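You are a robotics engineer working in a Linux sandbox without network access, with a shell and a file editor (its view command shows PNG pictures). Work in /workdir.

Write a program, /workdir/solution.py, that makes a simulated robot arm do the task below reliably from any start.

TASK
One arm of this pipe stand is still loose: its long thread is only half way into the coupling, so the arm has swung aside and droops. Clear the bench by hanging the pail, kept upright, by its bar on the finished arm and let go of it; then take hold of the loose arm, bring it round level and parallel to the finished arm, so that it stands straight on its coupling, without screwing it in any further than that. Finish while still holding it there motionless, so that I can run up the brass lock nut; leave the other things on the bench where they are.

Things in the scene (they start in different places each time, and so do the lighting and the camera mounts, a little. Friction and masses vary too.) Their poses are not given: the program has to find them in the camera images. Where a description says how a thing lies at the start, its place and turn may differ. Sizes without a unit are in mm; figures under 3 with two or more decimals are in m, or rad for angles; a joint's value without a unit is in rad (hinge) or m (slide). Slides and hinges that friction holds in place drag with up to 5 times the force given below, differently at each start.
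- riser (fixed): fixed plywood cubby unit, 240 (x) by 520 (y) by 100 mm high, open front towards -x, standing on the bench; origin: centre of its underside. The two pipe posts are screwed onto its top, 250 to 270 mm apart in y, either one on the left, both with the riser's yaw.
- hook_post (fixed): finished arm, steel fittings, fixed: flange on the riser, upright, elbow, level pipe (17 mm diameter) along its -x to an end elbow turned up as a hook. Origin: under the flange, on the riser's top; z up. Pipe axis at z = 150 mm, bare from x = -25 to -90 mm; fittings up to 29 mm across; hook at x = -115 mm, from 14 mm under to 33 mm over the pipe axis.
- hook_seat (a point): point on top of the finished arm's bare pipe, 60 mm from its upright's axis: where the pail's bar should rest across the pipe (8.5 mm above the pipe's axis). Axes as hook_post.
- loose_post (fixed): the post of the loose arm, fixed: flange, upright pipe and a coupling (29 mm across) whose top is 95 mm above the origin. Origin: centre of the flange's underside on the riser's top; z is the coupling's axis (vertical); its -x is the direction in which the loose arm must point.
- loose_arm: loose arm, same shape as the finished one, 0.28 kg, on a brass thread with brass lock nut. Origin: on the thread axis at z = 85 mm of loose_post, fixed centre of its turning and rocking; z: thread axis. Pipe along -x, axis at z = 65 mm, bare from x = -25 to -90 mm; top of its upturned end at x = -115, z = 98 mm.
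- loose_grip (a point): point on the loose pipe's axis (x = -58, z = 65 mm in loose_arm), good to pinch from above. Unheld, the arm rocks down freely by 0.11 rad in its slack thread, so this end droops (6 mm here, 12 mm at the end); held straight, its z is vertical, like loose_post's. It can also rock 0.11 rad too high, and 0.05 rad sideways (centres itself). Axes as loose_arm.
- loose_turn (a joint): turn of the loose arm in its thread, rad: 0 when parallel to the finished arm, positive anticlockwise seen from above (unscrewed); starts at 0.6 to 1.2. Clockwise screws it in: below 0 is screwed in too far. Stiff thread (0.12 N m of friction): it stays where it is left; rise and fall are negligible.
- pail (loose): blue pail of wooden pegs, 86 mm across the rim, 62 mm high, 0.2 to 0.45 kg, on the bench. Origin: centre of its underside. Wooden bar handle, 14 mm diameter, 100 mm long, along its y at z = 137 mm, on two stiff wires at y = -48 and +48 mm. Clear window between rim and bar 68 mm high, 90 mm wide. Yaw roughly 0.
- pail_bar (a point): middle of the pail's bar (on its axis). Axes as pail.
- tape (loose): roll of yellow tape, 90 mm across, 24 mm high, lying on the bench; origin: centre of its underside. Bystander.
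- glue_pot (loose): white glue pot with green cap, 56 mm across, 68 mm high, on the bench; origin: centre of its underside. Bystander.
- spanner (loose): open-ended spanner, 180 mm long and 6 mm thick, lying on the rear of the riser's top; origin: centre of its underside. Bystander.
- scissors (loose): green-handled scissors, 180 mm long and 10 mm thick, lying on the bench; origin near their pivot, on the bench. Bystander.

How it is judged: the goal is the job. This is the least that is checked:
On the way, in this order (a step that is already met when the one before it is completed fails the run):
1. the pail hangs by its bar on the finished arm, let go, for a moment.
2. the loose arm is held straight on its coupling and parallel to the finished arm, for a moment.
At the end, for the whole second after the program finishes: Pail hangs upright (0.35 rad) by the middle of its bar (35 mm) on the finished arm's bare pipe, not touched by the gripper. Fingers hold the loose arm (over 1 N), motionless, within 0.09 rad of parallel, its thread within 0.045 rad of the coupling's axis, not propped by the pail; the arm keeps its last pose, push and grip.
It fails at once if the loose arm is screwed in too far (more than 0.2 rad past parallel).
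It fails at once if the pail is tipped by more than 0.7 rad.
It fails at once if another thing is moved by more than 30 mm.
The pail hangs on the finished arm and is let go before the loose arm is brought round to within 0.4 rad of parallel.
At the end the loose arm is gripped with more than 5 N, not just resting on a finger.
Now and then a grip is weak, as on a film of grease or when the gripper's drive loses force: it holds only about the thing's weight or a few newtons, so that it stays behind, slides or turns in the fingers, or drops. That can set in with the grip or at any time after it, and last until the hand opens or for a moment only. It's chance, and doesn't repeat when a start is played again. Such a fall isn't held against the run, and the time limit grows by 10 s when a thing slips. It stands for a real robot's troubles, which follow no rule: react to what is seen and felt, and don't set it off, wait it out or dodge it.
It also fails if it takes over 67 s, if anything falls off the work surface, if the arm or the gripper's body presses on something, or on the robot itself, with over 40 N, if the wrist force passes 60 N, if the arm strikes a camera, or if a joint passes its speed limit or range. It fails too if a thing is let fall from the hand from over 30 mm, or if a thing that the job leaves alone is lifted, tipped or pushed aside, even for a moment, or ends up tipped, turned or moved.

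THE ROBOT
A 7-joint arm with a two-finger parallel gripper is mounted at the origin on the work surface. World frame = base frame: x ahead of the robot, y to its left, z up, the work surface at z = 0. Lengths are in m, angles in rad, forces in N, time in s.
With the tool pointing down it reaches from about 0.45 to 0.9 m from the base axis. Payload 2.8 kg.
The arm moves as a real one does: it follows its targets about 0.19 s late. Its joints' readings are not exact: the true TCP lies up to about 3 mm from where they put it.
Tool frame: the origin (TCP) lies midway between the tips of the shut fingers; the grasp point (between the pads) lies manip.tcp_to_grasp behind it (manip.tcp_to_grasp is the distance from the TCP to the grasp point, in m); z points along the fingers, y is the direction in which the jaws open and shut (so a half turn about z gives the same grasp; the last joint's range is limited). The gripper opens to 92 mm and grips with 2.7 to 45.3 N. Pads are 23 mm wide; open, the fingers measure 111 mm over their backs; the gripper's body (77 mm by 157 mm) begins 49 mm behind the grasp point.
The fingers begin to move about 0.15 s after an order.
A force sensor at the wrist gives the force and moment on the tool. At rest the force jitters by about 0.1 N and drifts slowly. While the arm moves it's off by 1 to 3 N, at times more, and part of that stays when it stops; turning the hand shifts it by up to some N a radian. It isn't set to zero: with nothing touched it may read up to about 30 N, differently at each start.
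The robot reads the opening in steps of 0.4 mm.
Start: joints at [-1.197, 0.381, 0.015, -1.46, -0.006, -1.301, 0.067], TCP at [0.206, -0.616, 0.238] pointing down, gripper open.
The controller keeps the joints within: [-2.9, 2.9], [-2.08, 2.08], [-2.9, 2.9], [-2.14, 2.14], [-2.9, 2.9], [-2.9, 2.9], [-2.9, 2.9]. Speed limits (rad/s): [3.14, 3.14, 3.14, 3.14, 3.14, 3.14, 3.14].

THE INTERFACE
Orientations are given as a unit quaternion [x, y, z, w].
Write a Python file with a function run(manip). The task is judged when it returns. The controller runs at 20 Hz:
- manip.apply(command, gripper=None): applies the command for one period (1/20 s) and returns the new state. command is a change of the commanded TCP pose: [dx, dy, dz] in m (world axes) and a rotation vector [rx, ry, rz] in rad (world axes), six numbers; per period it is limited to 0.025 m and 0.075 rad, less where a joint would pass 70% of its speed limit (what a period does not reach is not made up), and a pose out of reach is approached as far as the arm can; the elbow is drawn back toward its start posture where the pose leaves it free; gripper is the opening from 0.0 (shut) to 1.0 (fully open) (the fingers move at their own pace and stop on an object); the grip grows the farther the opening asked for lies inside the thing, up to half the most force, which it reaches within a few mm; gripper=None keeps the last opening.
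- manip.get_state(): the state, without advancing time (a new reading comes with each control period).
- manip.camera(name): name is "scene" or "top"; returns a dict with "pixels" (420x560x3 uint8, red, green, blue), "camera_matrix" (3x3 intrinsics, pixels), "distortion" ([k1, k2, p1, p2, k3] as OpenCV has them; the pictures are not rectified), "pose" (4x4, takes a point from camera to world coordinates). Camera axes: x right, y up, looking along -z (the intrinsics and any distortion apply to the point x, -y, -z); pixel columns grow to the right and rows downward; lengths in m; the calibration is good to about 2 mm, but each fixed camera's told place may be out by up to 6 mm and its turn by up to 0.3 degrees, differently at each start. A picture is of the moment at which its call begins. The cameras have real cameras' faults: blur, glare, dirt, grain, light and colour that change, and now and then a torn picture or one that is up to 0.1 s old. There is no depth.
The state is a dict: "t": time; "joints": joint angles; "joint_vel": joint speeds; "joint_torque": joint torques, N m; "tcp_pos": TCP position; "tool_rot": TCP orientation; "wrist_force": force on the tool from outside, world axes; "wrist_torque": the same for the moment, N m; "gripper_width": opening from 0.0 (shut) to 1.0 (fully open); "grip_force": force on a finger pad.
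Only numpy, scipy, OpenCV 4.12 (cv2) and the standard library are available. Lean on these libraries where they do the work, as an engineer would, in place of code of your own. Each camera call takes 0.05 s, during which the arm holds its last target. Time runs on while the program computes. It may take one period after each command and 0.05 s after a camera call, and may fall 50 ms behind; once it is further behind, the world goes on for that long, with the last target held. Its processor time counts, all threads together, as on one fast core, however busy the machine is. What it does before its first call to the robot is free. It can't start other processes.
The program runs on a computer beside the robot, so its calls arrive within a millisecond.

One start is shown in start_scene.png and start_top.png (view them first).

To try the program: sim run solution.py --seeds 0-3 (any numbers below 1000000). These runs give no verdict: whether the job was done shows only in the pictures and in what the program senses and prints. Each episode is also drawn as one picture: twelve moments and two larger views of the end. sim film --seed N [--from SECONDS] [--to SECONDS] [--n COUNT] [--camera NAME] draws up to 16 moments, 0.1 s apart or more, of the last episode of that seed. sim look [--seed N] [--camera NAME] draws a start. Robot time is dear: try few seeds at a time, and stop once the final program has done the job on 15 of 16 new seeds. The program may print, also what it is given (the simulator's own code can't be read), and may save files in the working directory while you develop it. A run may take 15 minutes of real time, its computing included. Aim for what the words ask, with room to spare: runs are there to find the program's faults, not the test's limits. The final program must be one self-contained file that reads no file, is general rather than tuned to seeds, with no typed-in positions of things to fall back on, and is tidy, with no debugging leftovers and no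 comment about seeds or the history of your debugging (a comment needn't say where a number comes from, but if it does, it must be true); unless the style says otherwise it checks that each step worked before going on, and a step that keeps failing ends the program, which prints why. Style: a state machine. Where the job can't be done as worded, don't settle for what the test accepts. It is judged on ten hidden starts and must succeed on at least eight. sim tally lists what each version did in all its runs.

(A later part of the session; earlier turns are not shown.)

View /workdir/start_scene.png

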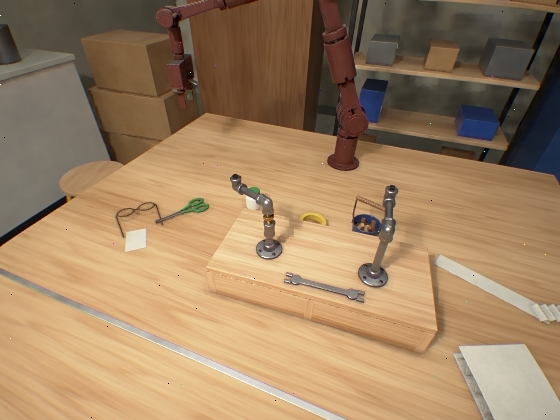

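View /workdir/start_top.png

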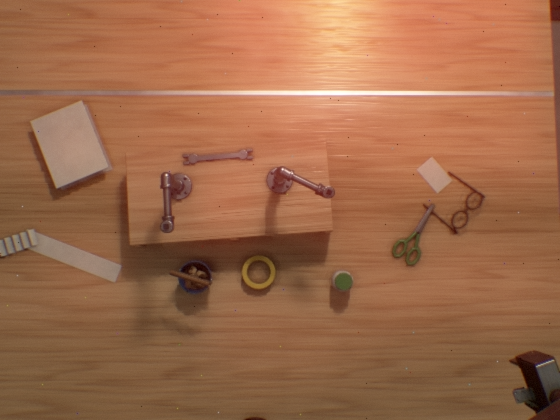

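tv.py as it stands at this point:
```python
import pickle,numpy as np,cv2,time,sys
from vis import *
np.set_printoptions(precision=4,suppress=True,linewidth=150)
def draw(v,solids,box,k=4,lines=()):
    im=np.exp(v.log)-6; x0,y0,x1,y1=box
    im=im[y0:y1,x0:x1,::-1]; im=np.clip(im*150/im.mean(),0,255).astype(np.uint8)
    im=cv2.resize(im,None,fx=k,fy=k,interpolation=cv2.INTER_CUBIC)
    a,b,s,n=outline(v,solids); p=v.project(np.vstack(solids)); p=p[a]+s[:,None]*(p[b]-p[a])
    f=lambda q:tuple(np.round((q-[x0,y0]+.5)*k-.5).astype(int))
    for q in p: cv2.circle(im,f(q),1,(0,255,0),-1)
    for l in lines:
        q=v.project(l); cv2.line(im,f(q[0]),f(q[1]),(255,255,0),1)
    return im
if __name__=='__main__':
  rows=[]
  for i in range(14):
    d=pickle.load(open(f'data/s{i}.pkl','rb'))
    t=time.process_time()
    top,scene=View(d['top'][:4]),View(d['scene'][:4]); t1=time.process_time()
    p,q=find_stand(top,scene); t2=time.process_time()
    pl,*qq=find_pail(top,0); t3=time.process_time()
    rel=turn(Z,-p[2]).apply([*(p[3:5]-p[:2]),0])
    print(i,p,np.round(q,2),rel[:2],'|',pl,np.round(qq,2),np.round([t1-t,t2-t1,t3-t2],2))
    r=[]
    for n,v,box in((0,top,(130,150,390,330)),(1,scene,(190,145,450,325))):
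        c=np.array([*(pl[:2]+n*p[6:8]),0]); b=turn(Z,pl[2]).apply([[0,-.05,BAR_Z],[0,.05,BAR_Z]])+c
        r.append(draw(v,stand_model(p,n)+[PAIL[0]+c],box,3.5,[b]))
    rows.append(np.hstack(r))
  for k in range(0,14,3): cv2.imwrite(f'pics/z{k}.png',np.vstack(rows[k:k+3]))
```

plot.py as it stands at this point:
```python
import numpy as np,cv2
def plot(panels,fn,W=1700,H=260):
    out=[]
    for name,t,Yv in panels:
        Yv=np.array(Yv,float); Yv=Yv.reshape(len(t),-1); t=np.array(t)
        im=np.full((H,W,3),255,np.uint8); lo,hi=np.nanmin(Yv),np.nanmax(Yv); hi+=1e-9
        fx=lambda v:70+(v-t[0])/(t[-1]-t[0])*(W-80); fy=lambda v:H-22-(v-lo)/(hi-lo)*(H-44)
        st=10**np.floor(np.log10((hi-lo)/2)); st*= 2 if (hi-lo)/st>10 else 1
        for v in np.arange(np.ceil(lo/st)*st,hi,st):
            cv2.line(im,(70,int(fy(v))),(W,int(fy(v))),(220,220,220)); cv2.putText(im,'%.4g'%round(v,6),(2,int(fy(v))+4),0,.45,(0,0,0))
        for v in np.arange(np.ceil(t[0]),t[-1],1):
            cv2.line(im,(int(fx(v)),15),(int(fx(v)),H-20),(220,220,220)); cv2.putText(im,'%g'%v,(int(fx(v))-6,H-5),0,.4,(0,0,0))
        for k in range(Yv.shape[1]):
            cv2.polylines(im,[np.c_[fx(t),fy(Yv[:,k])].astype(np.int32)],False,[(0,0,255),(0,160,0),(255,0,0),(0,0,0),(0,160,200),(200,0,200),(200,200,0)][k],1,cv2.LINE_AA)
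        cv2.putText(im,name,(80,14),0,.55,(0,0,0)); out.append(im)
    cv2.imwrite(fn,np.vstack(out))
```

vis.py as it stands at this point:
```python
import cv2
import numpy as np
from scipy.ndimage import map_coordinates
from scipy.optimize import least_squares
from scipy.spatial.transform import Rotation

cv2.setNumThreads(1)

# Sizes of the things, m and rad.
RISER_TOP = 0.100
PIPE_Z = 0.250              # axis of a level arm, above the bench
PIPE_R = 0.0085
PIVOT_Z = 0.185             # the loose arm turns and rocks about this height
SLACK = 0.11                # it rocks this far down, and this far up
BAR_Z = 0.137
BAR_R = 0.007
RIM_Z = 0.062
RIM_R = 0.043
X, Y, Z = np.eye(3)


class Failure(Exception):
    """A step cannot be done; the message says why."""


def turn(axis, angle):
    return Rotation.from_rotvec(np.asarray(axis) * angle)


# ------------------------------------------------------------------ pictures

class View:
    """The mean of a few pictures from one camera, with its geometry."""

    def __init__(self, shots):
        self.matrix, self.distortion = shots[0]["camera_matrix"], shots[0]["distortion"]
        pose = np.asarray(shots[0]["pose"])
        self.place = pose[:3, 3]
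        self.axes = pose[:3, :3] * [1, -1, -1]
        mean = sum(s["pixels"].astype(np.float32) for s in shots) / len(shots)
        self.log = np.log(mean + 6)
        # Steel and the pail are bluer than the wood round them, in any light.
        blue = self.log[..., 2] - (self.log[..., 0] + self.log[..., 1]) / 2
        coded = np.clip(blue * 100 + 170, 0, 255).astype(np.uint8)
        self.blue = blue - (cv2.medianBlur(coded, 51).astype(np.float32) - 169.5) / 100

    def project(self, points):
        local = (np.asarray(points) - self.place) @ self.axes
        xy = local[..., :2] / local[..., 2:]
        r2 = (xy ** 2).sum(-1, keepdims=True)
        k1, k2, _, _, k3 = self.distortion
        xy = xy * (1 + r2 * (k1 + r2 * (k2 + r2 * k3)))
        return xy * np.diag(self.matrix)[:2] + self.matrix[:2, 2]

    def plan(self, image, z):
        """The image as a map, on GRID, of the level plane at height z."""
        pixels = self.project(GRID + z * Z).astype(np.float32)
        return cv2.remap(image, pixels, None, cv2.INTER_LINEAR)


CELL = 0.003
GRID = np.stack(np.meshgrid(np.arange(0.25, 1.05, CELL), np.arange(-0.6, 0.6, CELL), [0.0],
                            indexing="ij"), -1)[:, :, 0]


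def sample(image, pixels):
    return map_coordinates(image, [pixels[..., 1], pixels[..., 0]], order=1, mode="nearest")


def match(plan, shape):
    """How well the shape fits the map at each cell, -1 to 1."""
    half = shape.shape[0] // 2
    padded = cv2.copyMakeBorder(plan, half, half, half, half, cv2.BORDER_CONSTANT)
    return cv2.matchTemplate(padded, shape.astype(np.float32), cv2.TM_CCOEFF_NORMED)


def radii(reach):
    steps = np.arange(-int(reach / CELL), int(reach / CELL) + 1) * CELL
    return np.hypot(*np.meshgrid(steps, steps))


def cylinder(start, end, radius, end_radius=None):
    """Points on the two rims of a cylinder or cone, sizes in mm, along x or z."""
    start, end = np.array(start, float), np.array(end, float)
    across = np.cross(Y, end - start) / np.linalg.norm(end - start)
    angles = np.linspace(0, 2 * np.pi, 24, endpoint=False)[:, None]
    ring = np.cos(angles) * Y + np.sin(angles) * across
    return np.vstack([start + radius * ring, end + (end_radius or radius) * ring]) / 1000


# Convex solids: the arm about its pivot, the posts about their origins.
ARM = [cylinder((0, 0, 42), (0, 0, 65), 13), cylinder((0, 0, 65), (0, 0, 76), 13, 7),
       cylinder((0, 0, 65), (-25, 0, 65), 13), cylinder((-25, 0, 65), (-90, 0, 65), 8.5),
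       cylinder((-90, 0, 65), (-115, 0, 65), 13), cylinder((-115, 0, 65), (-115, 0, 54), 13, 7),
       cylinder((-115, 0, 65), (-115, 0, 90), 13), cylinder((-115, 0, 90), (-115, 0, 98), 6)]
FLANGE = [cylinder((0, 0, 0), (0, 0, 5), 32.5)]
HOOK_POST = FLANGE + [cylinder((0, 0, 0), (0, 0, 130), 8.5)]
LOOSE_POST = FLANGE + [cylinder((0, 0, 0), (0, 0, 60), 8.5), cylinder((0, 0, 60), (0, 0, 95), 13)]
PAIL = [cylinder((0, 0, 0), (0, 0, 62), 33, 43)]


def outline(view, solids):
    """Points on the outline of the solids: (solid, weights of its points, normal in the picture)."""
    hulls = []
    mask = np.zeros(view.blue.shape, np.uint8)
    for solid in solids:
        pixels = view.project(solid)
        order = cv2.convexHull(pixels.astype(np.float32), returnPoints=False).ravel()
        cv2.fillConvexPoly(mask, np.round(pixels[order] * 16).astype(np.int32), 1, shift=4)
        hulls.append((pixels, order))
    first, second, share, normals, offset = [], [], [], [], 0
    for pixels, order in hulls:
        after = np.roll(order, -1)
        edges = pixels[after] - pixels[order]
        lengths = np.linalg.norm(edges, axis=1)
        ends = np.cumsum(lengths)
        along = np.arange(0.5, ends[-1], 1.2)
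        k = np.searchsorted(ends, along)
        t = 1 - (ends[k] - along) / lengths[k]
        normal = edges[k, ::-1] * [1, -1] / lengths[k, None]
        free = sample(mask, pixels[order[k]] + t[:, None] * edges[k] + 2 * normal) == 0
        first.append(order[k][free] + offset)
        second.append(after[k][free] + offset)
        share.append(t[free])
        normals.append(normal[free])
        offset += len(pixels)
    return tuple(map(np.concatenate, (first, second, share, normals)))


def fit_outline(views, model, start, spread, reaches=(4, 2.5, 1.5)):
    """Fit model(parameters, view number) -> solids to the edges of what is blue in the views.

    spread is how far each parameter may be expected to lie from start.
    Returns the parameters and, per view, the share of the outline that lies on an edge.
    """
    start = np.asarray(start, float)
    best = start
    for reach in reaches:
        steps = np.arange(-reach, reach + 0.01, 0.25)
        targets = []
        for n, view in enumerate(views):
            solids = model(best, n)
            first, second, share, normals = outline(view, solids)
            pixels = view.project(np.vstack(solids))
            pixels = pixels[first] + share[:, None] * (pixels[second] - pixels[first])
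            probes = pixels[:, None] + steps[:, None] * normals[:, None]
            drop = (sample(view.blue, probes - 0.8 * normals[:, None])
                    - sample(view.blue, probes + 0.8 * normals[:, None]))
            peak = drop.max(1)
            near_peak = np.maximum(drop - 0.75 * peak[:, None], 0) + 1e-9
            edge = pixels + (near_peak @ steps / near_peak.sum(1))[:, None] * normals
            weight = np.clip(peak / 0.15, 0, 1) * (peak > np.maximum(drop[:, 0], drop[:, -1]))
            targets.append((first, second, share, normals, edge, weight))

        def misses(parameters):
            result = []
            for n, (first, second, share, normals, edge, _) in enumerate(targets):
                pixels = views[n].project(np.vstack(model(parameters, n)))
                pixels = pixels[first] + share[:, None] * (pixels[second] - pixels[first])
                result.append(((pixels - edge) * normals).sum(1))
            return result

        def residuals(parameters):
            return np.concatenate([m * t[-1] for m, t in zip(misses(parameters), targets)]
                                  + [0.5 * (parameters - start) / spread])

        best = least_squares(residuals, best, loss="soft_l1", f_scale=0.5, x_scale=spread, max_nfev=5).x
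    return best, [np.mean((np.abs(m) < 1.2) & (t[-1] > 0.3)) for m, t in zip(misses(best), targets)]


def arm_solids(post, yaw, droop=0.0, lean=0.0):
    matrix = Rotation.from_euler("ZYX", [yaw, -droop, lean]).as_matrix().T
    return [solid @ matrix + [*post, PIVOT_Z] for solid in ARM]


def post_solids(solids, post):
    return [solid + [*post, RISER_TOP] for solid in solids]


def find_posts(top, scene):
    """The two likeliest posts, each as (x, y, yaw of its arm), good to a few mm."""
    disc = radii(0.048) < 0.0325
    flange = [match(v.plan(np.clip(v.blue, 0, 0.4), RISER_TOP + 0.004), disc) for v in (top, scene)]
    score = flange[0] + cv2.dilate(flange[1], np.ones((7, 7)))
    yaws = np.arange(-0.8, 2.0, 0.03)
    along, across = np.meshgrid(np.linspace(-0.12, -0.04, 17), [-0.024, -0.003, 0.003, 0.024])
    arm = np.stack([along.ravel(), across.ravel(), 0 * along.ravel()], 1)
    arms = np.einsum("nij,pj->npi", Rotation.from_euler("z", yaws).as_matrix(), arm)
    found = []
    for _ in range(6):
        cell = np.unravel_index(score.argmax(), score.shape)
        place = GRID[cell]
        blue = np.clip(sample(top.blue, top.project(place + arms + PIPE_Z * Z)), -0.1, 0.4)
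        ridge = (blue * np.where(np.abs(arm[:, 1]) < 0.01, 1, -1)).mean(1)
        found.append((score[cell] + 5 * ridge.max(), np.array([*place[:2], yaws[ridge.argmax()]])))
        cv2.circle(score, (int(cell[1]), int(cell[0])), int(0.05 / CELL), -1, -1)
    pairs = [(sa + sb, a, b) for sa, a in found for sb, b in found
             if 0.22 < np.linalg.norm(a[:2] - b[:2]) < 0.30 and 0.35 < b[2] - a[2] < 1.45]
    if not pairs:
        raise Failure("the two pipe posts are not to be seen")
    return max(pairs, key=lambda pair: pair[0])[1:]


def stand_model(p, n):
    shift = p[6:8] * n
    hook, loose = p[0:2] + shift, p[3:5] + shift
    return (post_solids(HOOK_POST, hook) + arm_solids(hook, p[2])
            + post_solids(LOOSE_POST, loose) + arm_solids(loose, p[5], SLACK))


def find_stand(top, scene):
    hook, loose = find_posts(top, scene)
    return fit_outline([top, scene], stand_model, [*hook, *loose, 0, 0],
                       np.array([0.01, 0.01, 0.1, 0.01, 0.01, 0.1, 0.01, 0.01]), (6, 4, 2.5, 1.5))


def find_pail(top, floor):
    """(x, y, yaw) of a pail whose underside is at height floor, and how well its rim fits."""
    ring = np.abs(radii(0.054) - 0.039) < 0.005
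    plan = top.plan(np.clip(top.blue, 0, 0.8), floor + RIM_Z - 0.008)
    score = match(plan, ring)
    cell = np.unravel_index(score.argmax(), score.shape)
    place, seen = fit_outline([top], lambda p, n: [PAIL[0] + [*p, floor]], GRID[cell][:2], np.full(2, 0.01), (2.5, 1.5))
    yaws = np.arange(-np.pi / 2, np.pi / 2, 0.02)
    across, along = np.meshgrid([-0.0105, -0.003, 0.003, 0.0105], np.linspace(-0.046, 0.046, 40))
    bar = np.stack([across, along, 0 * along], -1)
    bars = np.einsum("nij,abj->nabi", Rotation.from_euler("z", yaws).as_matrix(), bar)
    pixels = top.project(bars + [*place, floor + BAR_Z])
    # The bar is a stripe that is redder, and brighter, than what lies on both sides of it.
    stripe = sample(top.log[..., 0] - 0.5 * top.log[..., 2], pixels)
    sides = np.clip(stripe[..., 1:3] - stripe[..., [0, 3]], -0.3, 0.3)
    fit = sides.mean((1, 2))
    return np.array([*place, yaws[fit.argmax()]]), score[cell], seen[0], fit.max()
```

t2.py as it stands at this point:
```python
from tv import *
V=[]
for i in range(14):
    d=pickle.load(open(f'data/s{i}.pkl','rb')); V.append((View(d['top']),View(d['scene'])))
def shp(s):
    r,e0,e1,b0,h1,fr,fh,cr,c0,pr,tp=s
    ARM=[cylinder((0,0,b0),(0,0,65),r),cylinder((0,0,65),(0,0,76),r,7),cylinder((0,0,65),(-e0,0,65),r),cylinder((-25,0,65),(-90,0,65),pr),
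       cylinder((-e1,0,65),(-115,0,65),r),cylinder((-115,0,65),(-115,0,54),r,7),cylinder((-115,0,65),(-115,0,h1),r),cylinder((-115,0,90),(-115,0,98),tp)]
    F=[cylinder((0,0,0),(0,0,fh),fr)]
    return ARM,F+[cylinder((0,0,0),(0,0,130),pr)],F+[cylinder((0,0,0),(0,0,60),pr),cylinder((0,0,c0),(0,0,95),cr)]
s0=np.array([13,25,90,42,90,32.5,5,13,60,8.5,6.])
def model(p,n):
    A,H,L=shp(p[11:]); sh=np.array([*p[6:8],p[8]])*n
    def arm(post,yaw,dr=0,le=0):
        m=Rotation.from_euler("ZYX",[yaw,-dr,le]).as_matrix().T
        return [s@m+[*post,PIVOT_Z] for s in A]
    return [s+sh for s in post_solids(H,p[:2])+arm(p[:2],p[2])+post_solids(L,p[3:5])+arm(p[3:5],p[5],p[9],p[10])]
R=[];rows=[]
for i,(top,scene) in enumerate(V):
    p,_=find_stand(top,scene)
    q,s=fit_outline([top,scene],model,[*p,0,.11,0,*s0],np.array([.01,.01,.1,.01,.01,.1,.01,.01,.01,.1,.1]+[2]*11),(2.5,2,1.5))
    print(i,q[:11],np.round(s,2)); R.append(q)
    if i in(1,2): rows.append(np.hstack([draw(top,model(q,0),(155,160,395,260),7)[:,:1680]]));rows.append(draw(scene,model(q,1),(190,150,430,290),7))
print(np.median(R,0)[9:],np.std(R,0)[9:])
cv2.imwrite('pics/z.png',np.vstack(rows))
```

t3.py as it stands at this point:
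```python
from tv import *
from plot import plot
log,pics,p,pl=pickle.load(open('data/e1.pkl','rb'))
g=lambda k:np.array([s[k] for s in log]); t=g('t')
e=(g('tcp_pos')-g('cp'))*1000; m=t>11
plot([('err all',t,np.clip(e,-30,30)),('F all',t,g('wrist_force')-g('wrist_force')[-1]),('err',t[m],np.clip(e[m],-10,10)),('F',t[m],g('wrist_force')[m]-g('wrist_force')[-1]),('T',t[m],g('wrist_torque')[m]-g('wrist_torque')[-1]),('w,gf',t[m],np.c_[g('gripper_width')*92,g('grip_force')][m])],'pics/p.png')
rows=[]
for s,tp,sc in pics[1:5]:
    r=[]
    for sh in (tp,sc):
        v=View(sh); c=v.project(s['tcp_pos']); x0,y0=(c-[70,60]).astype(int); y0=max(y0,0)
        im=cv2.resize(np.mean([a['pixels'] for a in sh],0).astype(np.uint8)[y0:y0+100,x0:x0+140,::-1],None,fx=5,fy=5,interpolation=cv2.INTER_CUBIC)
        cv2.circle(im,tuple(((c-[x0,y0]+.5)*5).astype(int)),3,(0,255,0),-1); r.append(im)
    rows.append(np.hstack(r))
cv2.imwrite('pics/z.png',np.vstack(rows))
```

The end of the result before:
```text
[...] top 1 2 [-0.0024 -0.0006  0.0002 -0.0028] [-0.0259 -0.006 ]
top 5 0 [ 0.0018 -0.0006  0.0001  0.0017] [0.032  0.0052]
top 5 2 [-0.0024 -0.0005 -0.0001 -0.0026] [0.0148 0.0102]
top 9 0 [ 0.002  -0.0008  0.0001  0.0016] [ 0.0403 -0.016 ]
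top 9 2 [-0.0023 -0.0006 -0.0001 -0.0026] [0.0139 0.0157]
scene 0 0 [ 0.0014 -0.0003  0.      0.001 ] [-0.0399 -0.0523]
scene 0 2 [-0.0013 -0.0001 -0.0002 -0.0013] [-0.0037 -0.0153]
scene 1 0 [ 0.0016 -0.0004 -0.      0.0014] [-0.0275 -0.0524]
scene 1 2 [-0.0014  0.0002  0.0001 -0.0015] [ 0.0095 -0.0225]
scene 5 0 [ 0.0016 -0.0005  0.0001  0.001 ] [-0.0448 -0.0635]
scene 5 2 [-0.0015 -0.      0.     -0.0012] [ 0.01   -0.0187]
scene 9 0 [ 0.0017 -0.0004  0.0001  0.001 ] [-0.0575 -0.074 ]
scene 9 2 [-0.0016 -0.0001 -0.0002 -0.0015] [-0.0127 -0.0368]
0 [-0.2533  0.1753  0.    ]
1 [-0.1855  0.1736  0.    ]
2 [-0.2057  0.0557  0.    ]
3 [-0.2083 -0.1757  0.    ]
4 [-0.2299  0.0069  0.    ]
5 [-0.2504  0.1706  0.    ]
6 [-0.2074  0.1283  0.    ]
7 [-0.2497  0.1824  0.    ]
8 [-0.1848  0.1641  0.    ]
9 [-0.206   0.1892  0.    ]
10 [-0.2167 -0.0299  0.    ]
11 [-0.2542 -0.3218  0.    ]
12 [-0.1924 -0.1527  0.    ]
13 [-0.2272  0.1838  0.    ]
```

```bash
cd /workdir; python3 - <<'E'
s=open('vis.py').read()
s=s.replace('''    def __init__(self, shots):''','''    def __init__(self, shots, fringe):''')
s=s.replace('''        self.log = np.log(mean + 6)
''','''        height, width = mean.shape[:2]
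        for channel, scale in ((0, 1 - fringe), (2, 1 + fringe)):
            zoom = cv2.getRotationMatrix2D(((width - 1) / 2, (height - 1) / 2), 0, scale)
            mean[..., channel] = cv2.warpAffine(mean[..., channel], zoom, (width, height),
                                                flags=cv2.INTER_CUBIC, borderMode=cv2.BORDER_REPLICATE)
        self.log = np.log(np.maximum(mean, 0) + 6)
''')
s=s.replace('''            drop = (sample(view.blue, probes - 0.8 * normals[:, None])
                    - sample(view.blue, probes + 0.8 * normals[:, None]))
''','''            inner, outer = probes - HW * normals[:, None], probes + HW * normals[:, None]
            drop = sample(view.blue, inner) - sample(view.blue, outer)
            if reach < 3:
                green = view.log[..., 1]
                dl = sample(green, outer) - sample(green, inner)
                drop = drop + LW * (np.abs(dl) if ABS else dl)
''')
s=s.replace("CELL = 0.003","HW,LW,ABS=0.8,0,0\nCELL = 0.003")
open('vis.py','w').write(s)
E
cat > t2.py <<'E'
from tv import *
import vis
V=[]
for i in range(14):
    d=pickle.load(open(f'data/s{i}.pkl','rb')); V.append((View(d['top'],.0023),View(d['scene'],.0015)))
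def shp(s):
    r,e0,e1,b0,h1,fr,fh,cr,c0,pr,tp=s
    ARM=[cylinder((0,0,b0),(0,0,65),r),cylinder((0,0,65),(0,0,76),r,7),cylinder((0,0,65),(-e0,0,65),r),cylinder((-25,0,65),(-90,0,65),pr),
       cylinder((-e1,0,65),(-115,0,65),r),cylinder((-115,0,65),(-115,0,54),r,7),cylinder((-115,0,65),(-115,0,h1),r),cylinder((-115,0,90),(-115,0,98),tp)]
    F=[cylinder((0,0,0),(0,0,fh),fr)]
    return ARM,F+[cylinder((0,0,0),(0,0,130),pr)],F+[cylinder((0,0,0),(0,0,60),pr),cylinder((0,0,c0),(0,0,95),cr)]
s0=np.array([13,25,90,42,90,32.5,4,13,60,8.5,6.])
def model(p,n):
    A,H,L=shp(p[11:]); sh=np.array([*p[6:8],p[8]])*n
    def arm(post,yaw,dr=0,le=0):
        m=Rotation.from_euler("ZYX",[yaw,-dr,le]).as_matrix().T
        return [s@m+[*post,PIVOT_Z] for s in A]
    return [s+sh for s in post_solids(H,p[:2])+arm(p[:2],p[2])+post_solids(L,p[3:5])+arm(p[3:5],p[5],p[9],p[10])]
P=[find_stand(*v)[0] for v in V]
cfg=eval(sys.argv[1])
for vis.HW,vis.LW,vis.ABS in cfg:
  R=[];S=[];rows=[]
  for i,(top,scene) in enumerate(V):
    q,s=fit_outline([top,scene],model,[*P[i],0,.11,0,*s0],np.array([.01,.01,.1,.01,.01,.1,.01,.01,.01,.1,.1]+[2]*11),(2,1.5,1.5))
    R.append(q);S.append(s)
  print(vis.HW,vis.LW,vis.ABS,np.mean(S,0),'\n',np.median(R,0)[9:],'\n',np.std(R,0)[9:])
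E
export OMP_NUM_THREADS=1
python3 t2.py "[(.8,0,0)]" & python3 t2.py "[(.8,.5,0)]" & python3 t2.py "[(.8,.5,1)]" & python3 t2.py "[(.6,1.,0)]"; wait
```

```text
0.8 0 0 [0.8854 0.8042] 
 [ 0.1259  0.009  10.6518 24.2884 90.7776 37.8408 88.9642 32.7472  0.1174 11.7553 59.6019  5.6489  4.2178] 
 [0.0145 0.0185 0.8695 0.7637 0.8756 1.902  1.0361 0.5712 0.5397 1.0368 0.6755 1.0353 2.2027]
0.8 0.5 0 [0.9327 0.9246] 
 [ 0.1192 -0.0002 12.5107 26.2536 89.8879 37.4238 90.7671 34.2896  3.851  13.2361 56.4184  8.1577  3.6784] 
 [0.0071 0.0083 0.2396 0.8544 0.524  0.9009 1.0423 0.672  1.39   0.3172 1.3646 0.201  0.7003]
0.8 0.5 1 [0.8644 0.8834] 
 [ 0.1329  0.0157 12.0432 23.9691 89.8995 36.3736 89.7056 33.2403  3.3786 13.2864 54.7054  7.2502  3.7434] 
 [0.0098 0.0206 0.3422 1.1894 0.7735 1.133  0.7953 0.3469 1.3962 0.256  1.9391 0.5427 2.7926]
0.6 1.0 0 [0.9164 0.9167] 
 [ 0.1198  0.0012 12.8119 25.8033 89.722  36.9192 90.8593 34.504   3.6897 13.38   55.1204  8.2901  4.2908] 
 [0.0077 0.0092 0.2226 0.5559 0.3903 0.9166 0.6701 0.6266 1.1291 0.2511 1.2622 0.183  0.6001]
```

```bash
cd /workdir; python3 - <<'E'
import re
s=open('vis.py').read()
s=s.replace("HW,LW,ABS=0.8,0,0\n","")
a=s.index("            inner, outer = probes"); b=s.index("            peak = drop.max(1)")
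s=s[:a]+'''            image = view.blue if reach > 3 else view.edge
            drop = (sample(image, probes - 0.7 * normals[:, None])
                    - sample(image, probes + 0.7 * normals[:, None]))
'''+s[b:]
s=s.replace('''- 169.5) / 100
''','''- 169.5) / 100
        # Their rims are darker too, which places an edge more exactly than colour alone.
        self.edge = self.blue - 0.5 * self.log[..., 1]
''')
a=s.index("ARM = ["); b=s.index("PAIL = [")
s=s[:a]+'''ELBOW = [cylinder((0, 0, 39), (0, 0, 44), 14), cylinder((0, 0, 44), (0, 0, 65), 12),
         cylinder((0, 0, 65), (0, 0, 75), 12, 7), cylinder((0, 0, 65), (-21, 0, 65), 12),
         cylinder((-21, 0, 65), (-25, 0, 65), 14)]
PIPE = [cylinder((-25, 0, 65), (-90, 0, 65), 8.5)]
HOOK = [cylinder((-90, 0, 65), (-94, 0, 65), 14), cylinder((-94, 0, 65), (-115, 0, 65), 12),
        cylinder((-115, 0, 65), (-115, 0, 55), 12, 7), cylinder((-115, 0, 65), (-115, 0, 86), 12),
        cylinder((-115, 0, 86), (-115, 0, 90), 14), cylinder((-115, 0, 90), (-115, 0, 98), 5)]
ARM = ELBOW + PIPE + HOOK
FLANGE = [cylinder((0, 0, 0), (0, 0, 4), 34.5)]
HOOK_POST = FLANGE + [cylinder((0, 0, 0), (0, 0, 130), 8.5)]
LOOSE_POST = FLANGE + [cylinder((0, 0, 0), (0, 0, 60), 8.5), cylinder((0, 0, 57), (0, 0, 95), 13.3)]
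'''+s[b:]
s=s.replace('''    shift = p[6:8] * n
    hook, loose = p[0:2] + shift, p[3:5] + shift
    return (post_solids(HOOK_POST, hook) + arm_solids(hook, p[2])
            + post_solids(LOOSE_POST, loose) + arm_solids(loose, p[5], SLACK))''','''    solids = (post_solids(HOOK_POST, p[0:2]) + arm_solids(p[0:2], p[2])
              + post_solids(LOOSE_POST, p[3:5]) + arm_solids(p[3:5], p[5], SLACK))
    return [solid + n * p[6:9] for solid in solids]''')
s=s.replace("[*hook, *loose, 0, 0]","[*hook, *loose, 0, 0, 0]").replace("0.1, 0.01, 0.01]), (6, 4, 2.5, 1.5))","0.1, 0.01, 0.01, 0.002]), (6, 4, 2, 1.5))")
open('vis.py','w').write(s)
E
cat > t2.py <<'E'
from tv import *
def model(p,n):
    return [s+n*p[6:9] for s in post_solids(HOOK_POST,p[:2])+arm_solids(p[:2],p[2])+post_solids(LOOSE_POST,p[3:5])+arm_solids(p[3:5],p[5],p[9],p[10])]
R=[]
for i in range(14):
    d=pickle.load(open(f'data/s{i}.pkl','rb')); V=(View(d['top'],.0023),View(d['scene'],.0015))
    p,s0=find_stand(*V)
    q,s=fit_outline(V,model,[*p,.11,0],np.array([.01,.01,.1,.01,.01,.1,.01,.01,.002,.1,.1]),(2,1.5,1.5));R.append(q)
    print(i,p,np.round(s0,2),q[9:],q[5]-p[5],*find_pail(V[0],0))
print(np.mean(R,0)[9:],np.std(R,0)[9:])
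E
OMP_NUM_THREADS=1 python3 t2.py
cat > ex.py <<'E'
import pickle
def down(yaw): return turn(Z,yaw)*turn(X,np.pi)
class Ex:
    def __init__(S,manip):
        S.m=manip; S.log=[];S.pics=[]; s=manip.get_state(); S.p=s['tcp_pos'].copy(); S.r=Rotation.from_quat(s['tool_rot']); S.s=s
    def look(S,n): return [S.m.camera(n) for _ in range(3)]
    def step(S,pos,rot,g=None):
        S.s=S.m.apply(np.r_[pos-S.p,(rot*S.r.inv()).as_rotvec()],g); S.p=pos;S.r=rot
        S.log.append(dict(S.s,cp=pos,cr=rot.as_quat()))
    def go(S,pos,rot,T,g=None):
        p0,r0=S.p,S.r; rv=(rot*r0.inv()).as_rotvec(); n=int(T*20)
        for k in range(1,n+1):
            u=k/n;u=u*u*(3-2*u); S.step(p0+u*(np.array(pos)-p0),Rotation.from_rotvec(u*rv)*r0,g)
    def wait(S,T,g=None):
        for _ in range(int(T*20)): S.step(S.p,S.r,g)
    def snap(S): S.pics.append((S.s,S.look('top'),S.look('scene')))
    def anchor(S): S.p=S.s['tcp_pos'].copy(); S.r=Rotation.from_quat(S.s['tool_rot'])
def run(manip):
    np.set_printoptions(precision=4,suppress=True,linewidth=150)
    S=Ex(manip); S.snap()
    top,scene=View(S.pics[0][1],.0023),View(S.pics[0][2],.0015)
    p,_=find_stand(top,scene); print(p)
    piv=np.array([*(p[3:5]+p[6:8]/2),PIVOT_Z])
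    def pose(yaw,droop):
        R=turn(Z,yaw)*turn(Y,-droop); return piv+R.apply([-.058,0,.065-.0115]),R*turn(X,np.pi)
    S.go([.3,-.55,.36],S.r,1)
    g,r=pose(p[5],.11)
    S.go(g+.1*Z,r,2.5,.5); S.wait(.8); S.anchor(); S.go(g,r,1.2); S.wait(.4)
    def touch(d,lim):
        first=None
        for k in range(120):
            S.step(S.p+d*.0003,S.r)
            if S.s['grip_force']>.03 and first is None: first=S.s['tcp_pos']
            if S.s['grip_force']>lim: break
        return first
    def centre(yaw,lim):
        nonlocal piv
        lat=turn(Z,yaw).apply(Y); g,r=pose(yaw,.11)
        S.wait(.5,.32)
        a=touch(lat,lim); S.go(g,r,.4); S.wait(.3); b=touch(-lat,lim)
        print(S.s['t'],'touch',(a-g)@lat,(b-g)@lat,S.s['gripper_width']*.092)
        piv=piv+lat*(((a+b)/2-g)@lat); S.go(*pose(yaw,.11),.4); S.wait(.4)
    centre(p[5],.6)
    S.snap()
    S.wait(.8,0)
    for u in np.linspace(.11,0,15): S.step(*pose(p[5],u))
    S.wait(.5); S.snap()
    for u in np.linspace(0,1,60): S.step(*pose(p[5]+(p[2]-p[5])*u*u*(3-2*u),0))
    S.wait(1.); S.snap()
    for u in np.linspace(0,.11,15): S.step(*pose(p[2],u))
    S.wait(.3); S.wait(.5,.32)
    centre(p[2],.1); S.snap()
    S.wait(.8,0)
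    for u in np.linspace(.11,0,15): S.step(*pose(p[2],u))
    S.wait(.6); S.snap()
    for u in np.r_[np.linspace(0,-.14,30),np.linspace(-.14,.14,60),np.linspace(.14,0,30)]: S.step(*pose(p[2],u))
    S.wait(.6); S.snap()
    pickle.dump((S.log,S.pics,p,piv),open('/workdir/data/e2.pkl','wb'))
E
cat vis.py ex.py > e2.py; sim run e2.py --seeds 0
cat > t3.py <<'E'
from tv import *
from plot import plot
log,pics,p,piv=pickle.load(open('data/e2.pkl','rb'))
log=[s for s in log if s['t']>5.5]
g=lambda k:np.array([s[k] for s in log]); t=g('t')
R=Rotation.from_quat(g('tool_rot'))*turn(X,np.pi); eul=R.as_euler('ZYX'); Rz=Rotation.from_euler('z',eul[:,0]).inv()
e=Rz.apply(g('tcp_pos')-g('cp'))*1000; er=Rz.apply((Rotation.from_quat(g('tool_rot'))*Rotation.from_quat(g('cr')).inv()).as_rotvec())
plot([('pos',t,Rz.apply(g('tcp_pos')-piv)*1000-[-58,0,53.5]),('err',t,np.clip(e,-8,8)),('erot',t,np.clip(er,-.04,.04)),('F',t,Rz.apply(g('wrist_force')-g('wrist_force')[20])),('T',t,Rz.apply(g('wrist_torque')-g('wrist_torque')[20])),('w,gf',t,np.c_[g('gripper_width')*92,g('grip_force')].clip(0,30)),('gf',t,g('grip_force').clip(0,1))],'pics/p.png')
def model(q,n): return [s+n*p[6:9] for s in arm_solids(p[3:5],*q)]
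rows=[]
for s,tp,sc in pics[1:]:
    V=View(tp,.0023),View(sc,.0015); e=(Rotation.from_quat(s['tool_rot'])*turn(X,np.pi)).as_euler('ZYX')
    q,seen=fit_outline(V,model,[e[0],-e[1],0],np.array([.1,.1,.1]),(2.5,2,1.5)); print(s['t'],e,q,seen)
    r=[]
    for n in (0,1):
        c=V[n].project(s['tcp_pos']).astype(int); r.append(draw(V[n],model(q,n),(c[0]-45,c[1]-40,c[0]+45,c[1]+50),5))
    rows.append(np.hstack(r))
cv2.imwrite('pics/z.png',np.vstack([np.hstack(rows[k:k+2]) for k in (0,2,4)]))
E
python3 t3.py
```

View /workdir/pics/p.png

View /workdir/pics/z.png

```text
0 [ 0.6908  0.101  -0.1147  0.6627 -0.1577  0.795  -0.0107 -0.0034  0.0029] [0.92 0.95] [0.121  0.0037] -0.0017913037941247323 [ 0.4463  0.18   -0.4508] 0.743336 0.6666666666666666 0.20446555
1 [ 0.6387  0.212   0.1122  0.6642 -0.042   1.0774  0.0052 -0.0093 -0.0044] [0.92 0.9 ] [ 0.1213 -0.0009] -0.0010718405777025986 [0.449  0.2417 0.3692] 0.7321621 0.8488372093023255 0.18582082
2 [ 0.7024  0.0589 -0.0976  0.6806 -0.1989  0.8868 -0.0133  0.0005 -0.0078] [0.91 0.85] [ 0.1286 -0.0112] 0.002102506639893753 [0.4951 0.0071 0.0092] 0.6636831 0.8823529411764706 0.2263577
3 [ 0.6648  0.1326  0.0204  0.6635 -0.1245  0.7401 -0.0034  0.0041 -0.0044] [0.95 0.95] [ 0.1158 -0.0046] 0.0022359143918104785 [ 0.4596 -0.1743 -0.2908] 0.6685644 0.9411764705882353 0.11044929
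4 [ 0.7066  0.1107 -0.0986  0.6771 -0.1482  0.6561  0.0022  0.0006  0.0039] [0.93 0.96] [ 0.1264 -0.0069] 0.004075449320421809 [0.464  0.0116 0.1492] 0.77444994 0.8352941176470589 0.1540721
5 [ 0.6609 -0.0711 -0.0536  0.6745  0.1944  0.6725  0.0014 -0.0023  0.0012] [0.93 0.92] [0.1137 0.0171] -0.0091353988098265 [ 0.4283  0.2475 -0.0108] 0.7673625 0.735632183908046 0.14272448
6 [ 0.6783 -0.2034 -0.0292  0.6822  0.0518  0.844   0.0028  0.0017 -0.0008] [0.9  0.91] [ 0.1182 -0.0069] 0.0029126483708326045 [0.476  0.0555 0.3492] 0.72221947 0.8823529411764706 0.15039869
7 [ 0.6498  0.1618 -0.0686  0.6286 -0.0925  0.9502 -0.0028  0.0043  0.    ] [0.92 0.93] [0.1079 0.005 ] -0.0021278709629003467 [ 0.4033  0.2376 -0.1508] 0.78538126 0.7816091954022989 0.11741114
8 [ 0.668  -0.0461  0.0688  0.6429  0.2133  0.8862  0.0016  0.0022 -0.004 ] [0.93 0.92] [ 0.124  -0.0134] 0.0005999061348400669 [0.4624 0.2378 0.3092] 0.59354246 0.872093023255814 0.18502651
9 [ 0.7154 -0.1321  0.0667  0.6915  0.1213  0.7836 -0.0125 -0.0002 -0.002 ] [0.92 0.95] [0.1176 0.0098] -0.0062573824473405315 [ 0.4852  0.1684 -0.1708] 0.7689593 0.9411764705882353 0.21108632
10 [ 0.7046  0.1009 -0.0842  0.6823 -0.1656  0.6689  0.0002  0.0038 -0.0011] [0.95 0.96] [ 0.1262 -0.0007] 0.0010963507505732384 [ 0.4745 -0.0404 -0.4508] 0.7902963 0.9166666666666666 0.18163282
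11 [ 0.6458 -0.0789 -0.1137  0.682   0.1756  0.7506  0.0029 -0.0032 -0.0016] [0.89 0.85] [ 0.1225 -0.0032] -0.0026948423300122704 [ 0.3758 -0.2422  0.2092] 0.6634546 0.9058823529411765 0.19816422
12 [ 0.6434  0.217  -0.0814  0.6172 -0.0472  0.5988 -0.0016 -0.0019 -0.0057] [0.9  0.91] [ 0.1116 -0.001 ] 0.00023584405908272377 [ 0.4268 -0.0496  0.1492] 0.6062112 0.9069767441860465 0.19164562
13 [ 0.6676  0.1768 -0.0603  0.6445 -0.0828  0.5662 -0.0103 -0.0021 -0.0027] [0.9  0.91] [ 0.1255 -0.0003] 0.0004929895786102145 [ 0.4418  0.2483 -0.2308] 0.7744736 0.7764705882352941 0.15623775
[ 0.12  -0.001] [0.0059 0.0078]
seed 0: ran (36.77 s, 0.12 s of it while the program computed)
  peaks (forces smoothed over 0.04 s; joint_speed as a share of its limit): {'wrist_N': 11.44, 'joint_speed': 0.25}
  printed:
    [ 0.6908  0.101  -0.1147  0.6628 -0.1577  0.795  -0.0109 -0.0035  0.0026]
    11.4167 touch 0.006960297627902376 -0.006248160974262474 0.029375103734439835
    25.0167 touch 0.0034742004135987037 -0.008223842493797786 0.029375103734439835
seed 0 drawn, picture: /workdir/pics/film_16_0.png
1 run
12.2167 [ 0.7979 -0.1102 -0.0002] [ 0.8058  0.1217 -0.0078] [np.float64(0.39593908629441626), np.float64(0.8311688311688312)]
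14.5667 [ 0.7955 -0.0005  0.0006] [0.7967 0.0128 0.    ] [np.float64(0.46766169154228854), np.float64(0.7797619047619048)]
18.8667 [-0.1176 -0.0018 -0.001 ] [-0.1038  0.0078  0.0124] [np.float64(0.6296296296296297), np.float64(0.6457142857142857)]
25.8167 [-0.1122 -0.11    0.0003] [-0.1042  0.096   0.0146] [np.float64(0.627906976744186), np.float64(0.7757575757575758)]
28.2667 [-0.1142 -0.0003  0.0002] [-0.0981  0.0041  0.0141] [np.float64(0.5944700460829493), np.float64(0.6257309941520468)]
35.1667 [-0.114   0.0005  0.0006] [-0.1017  0.0113  0.0133] [np.float64(0.602803738317757), np.float64(0.7085714285714285)]
```

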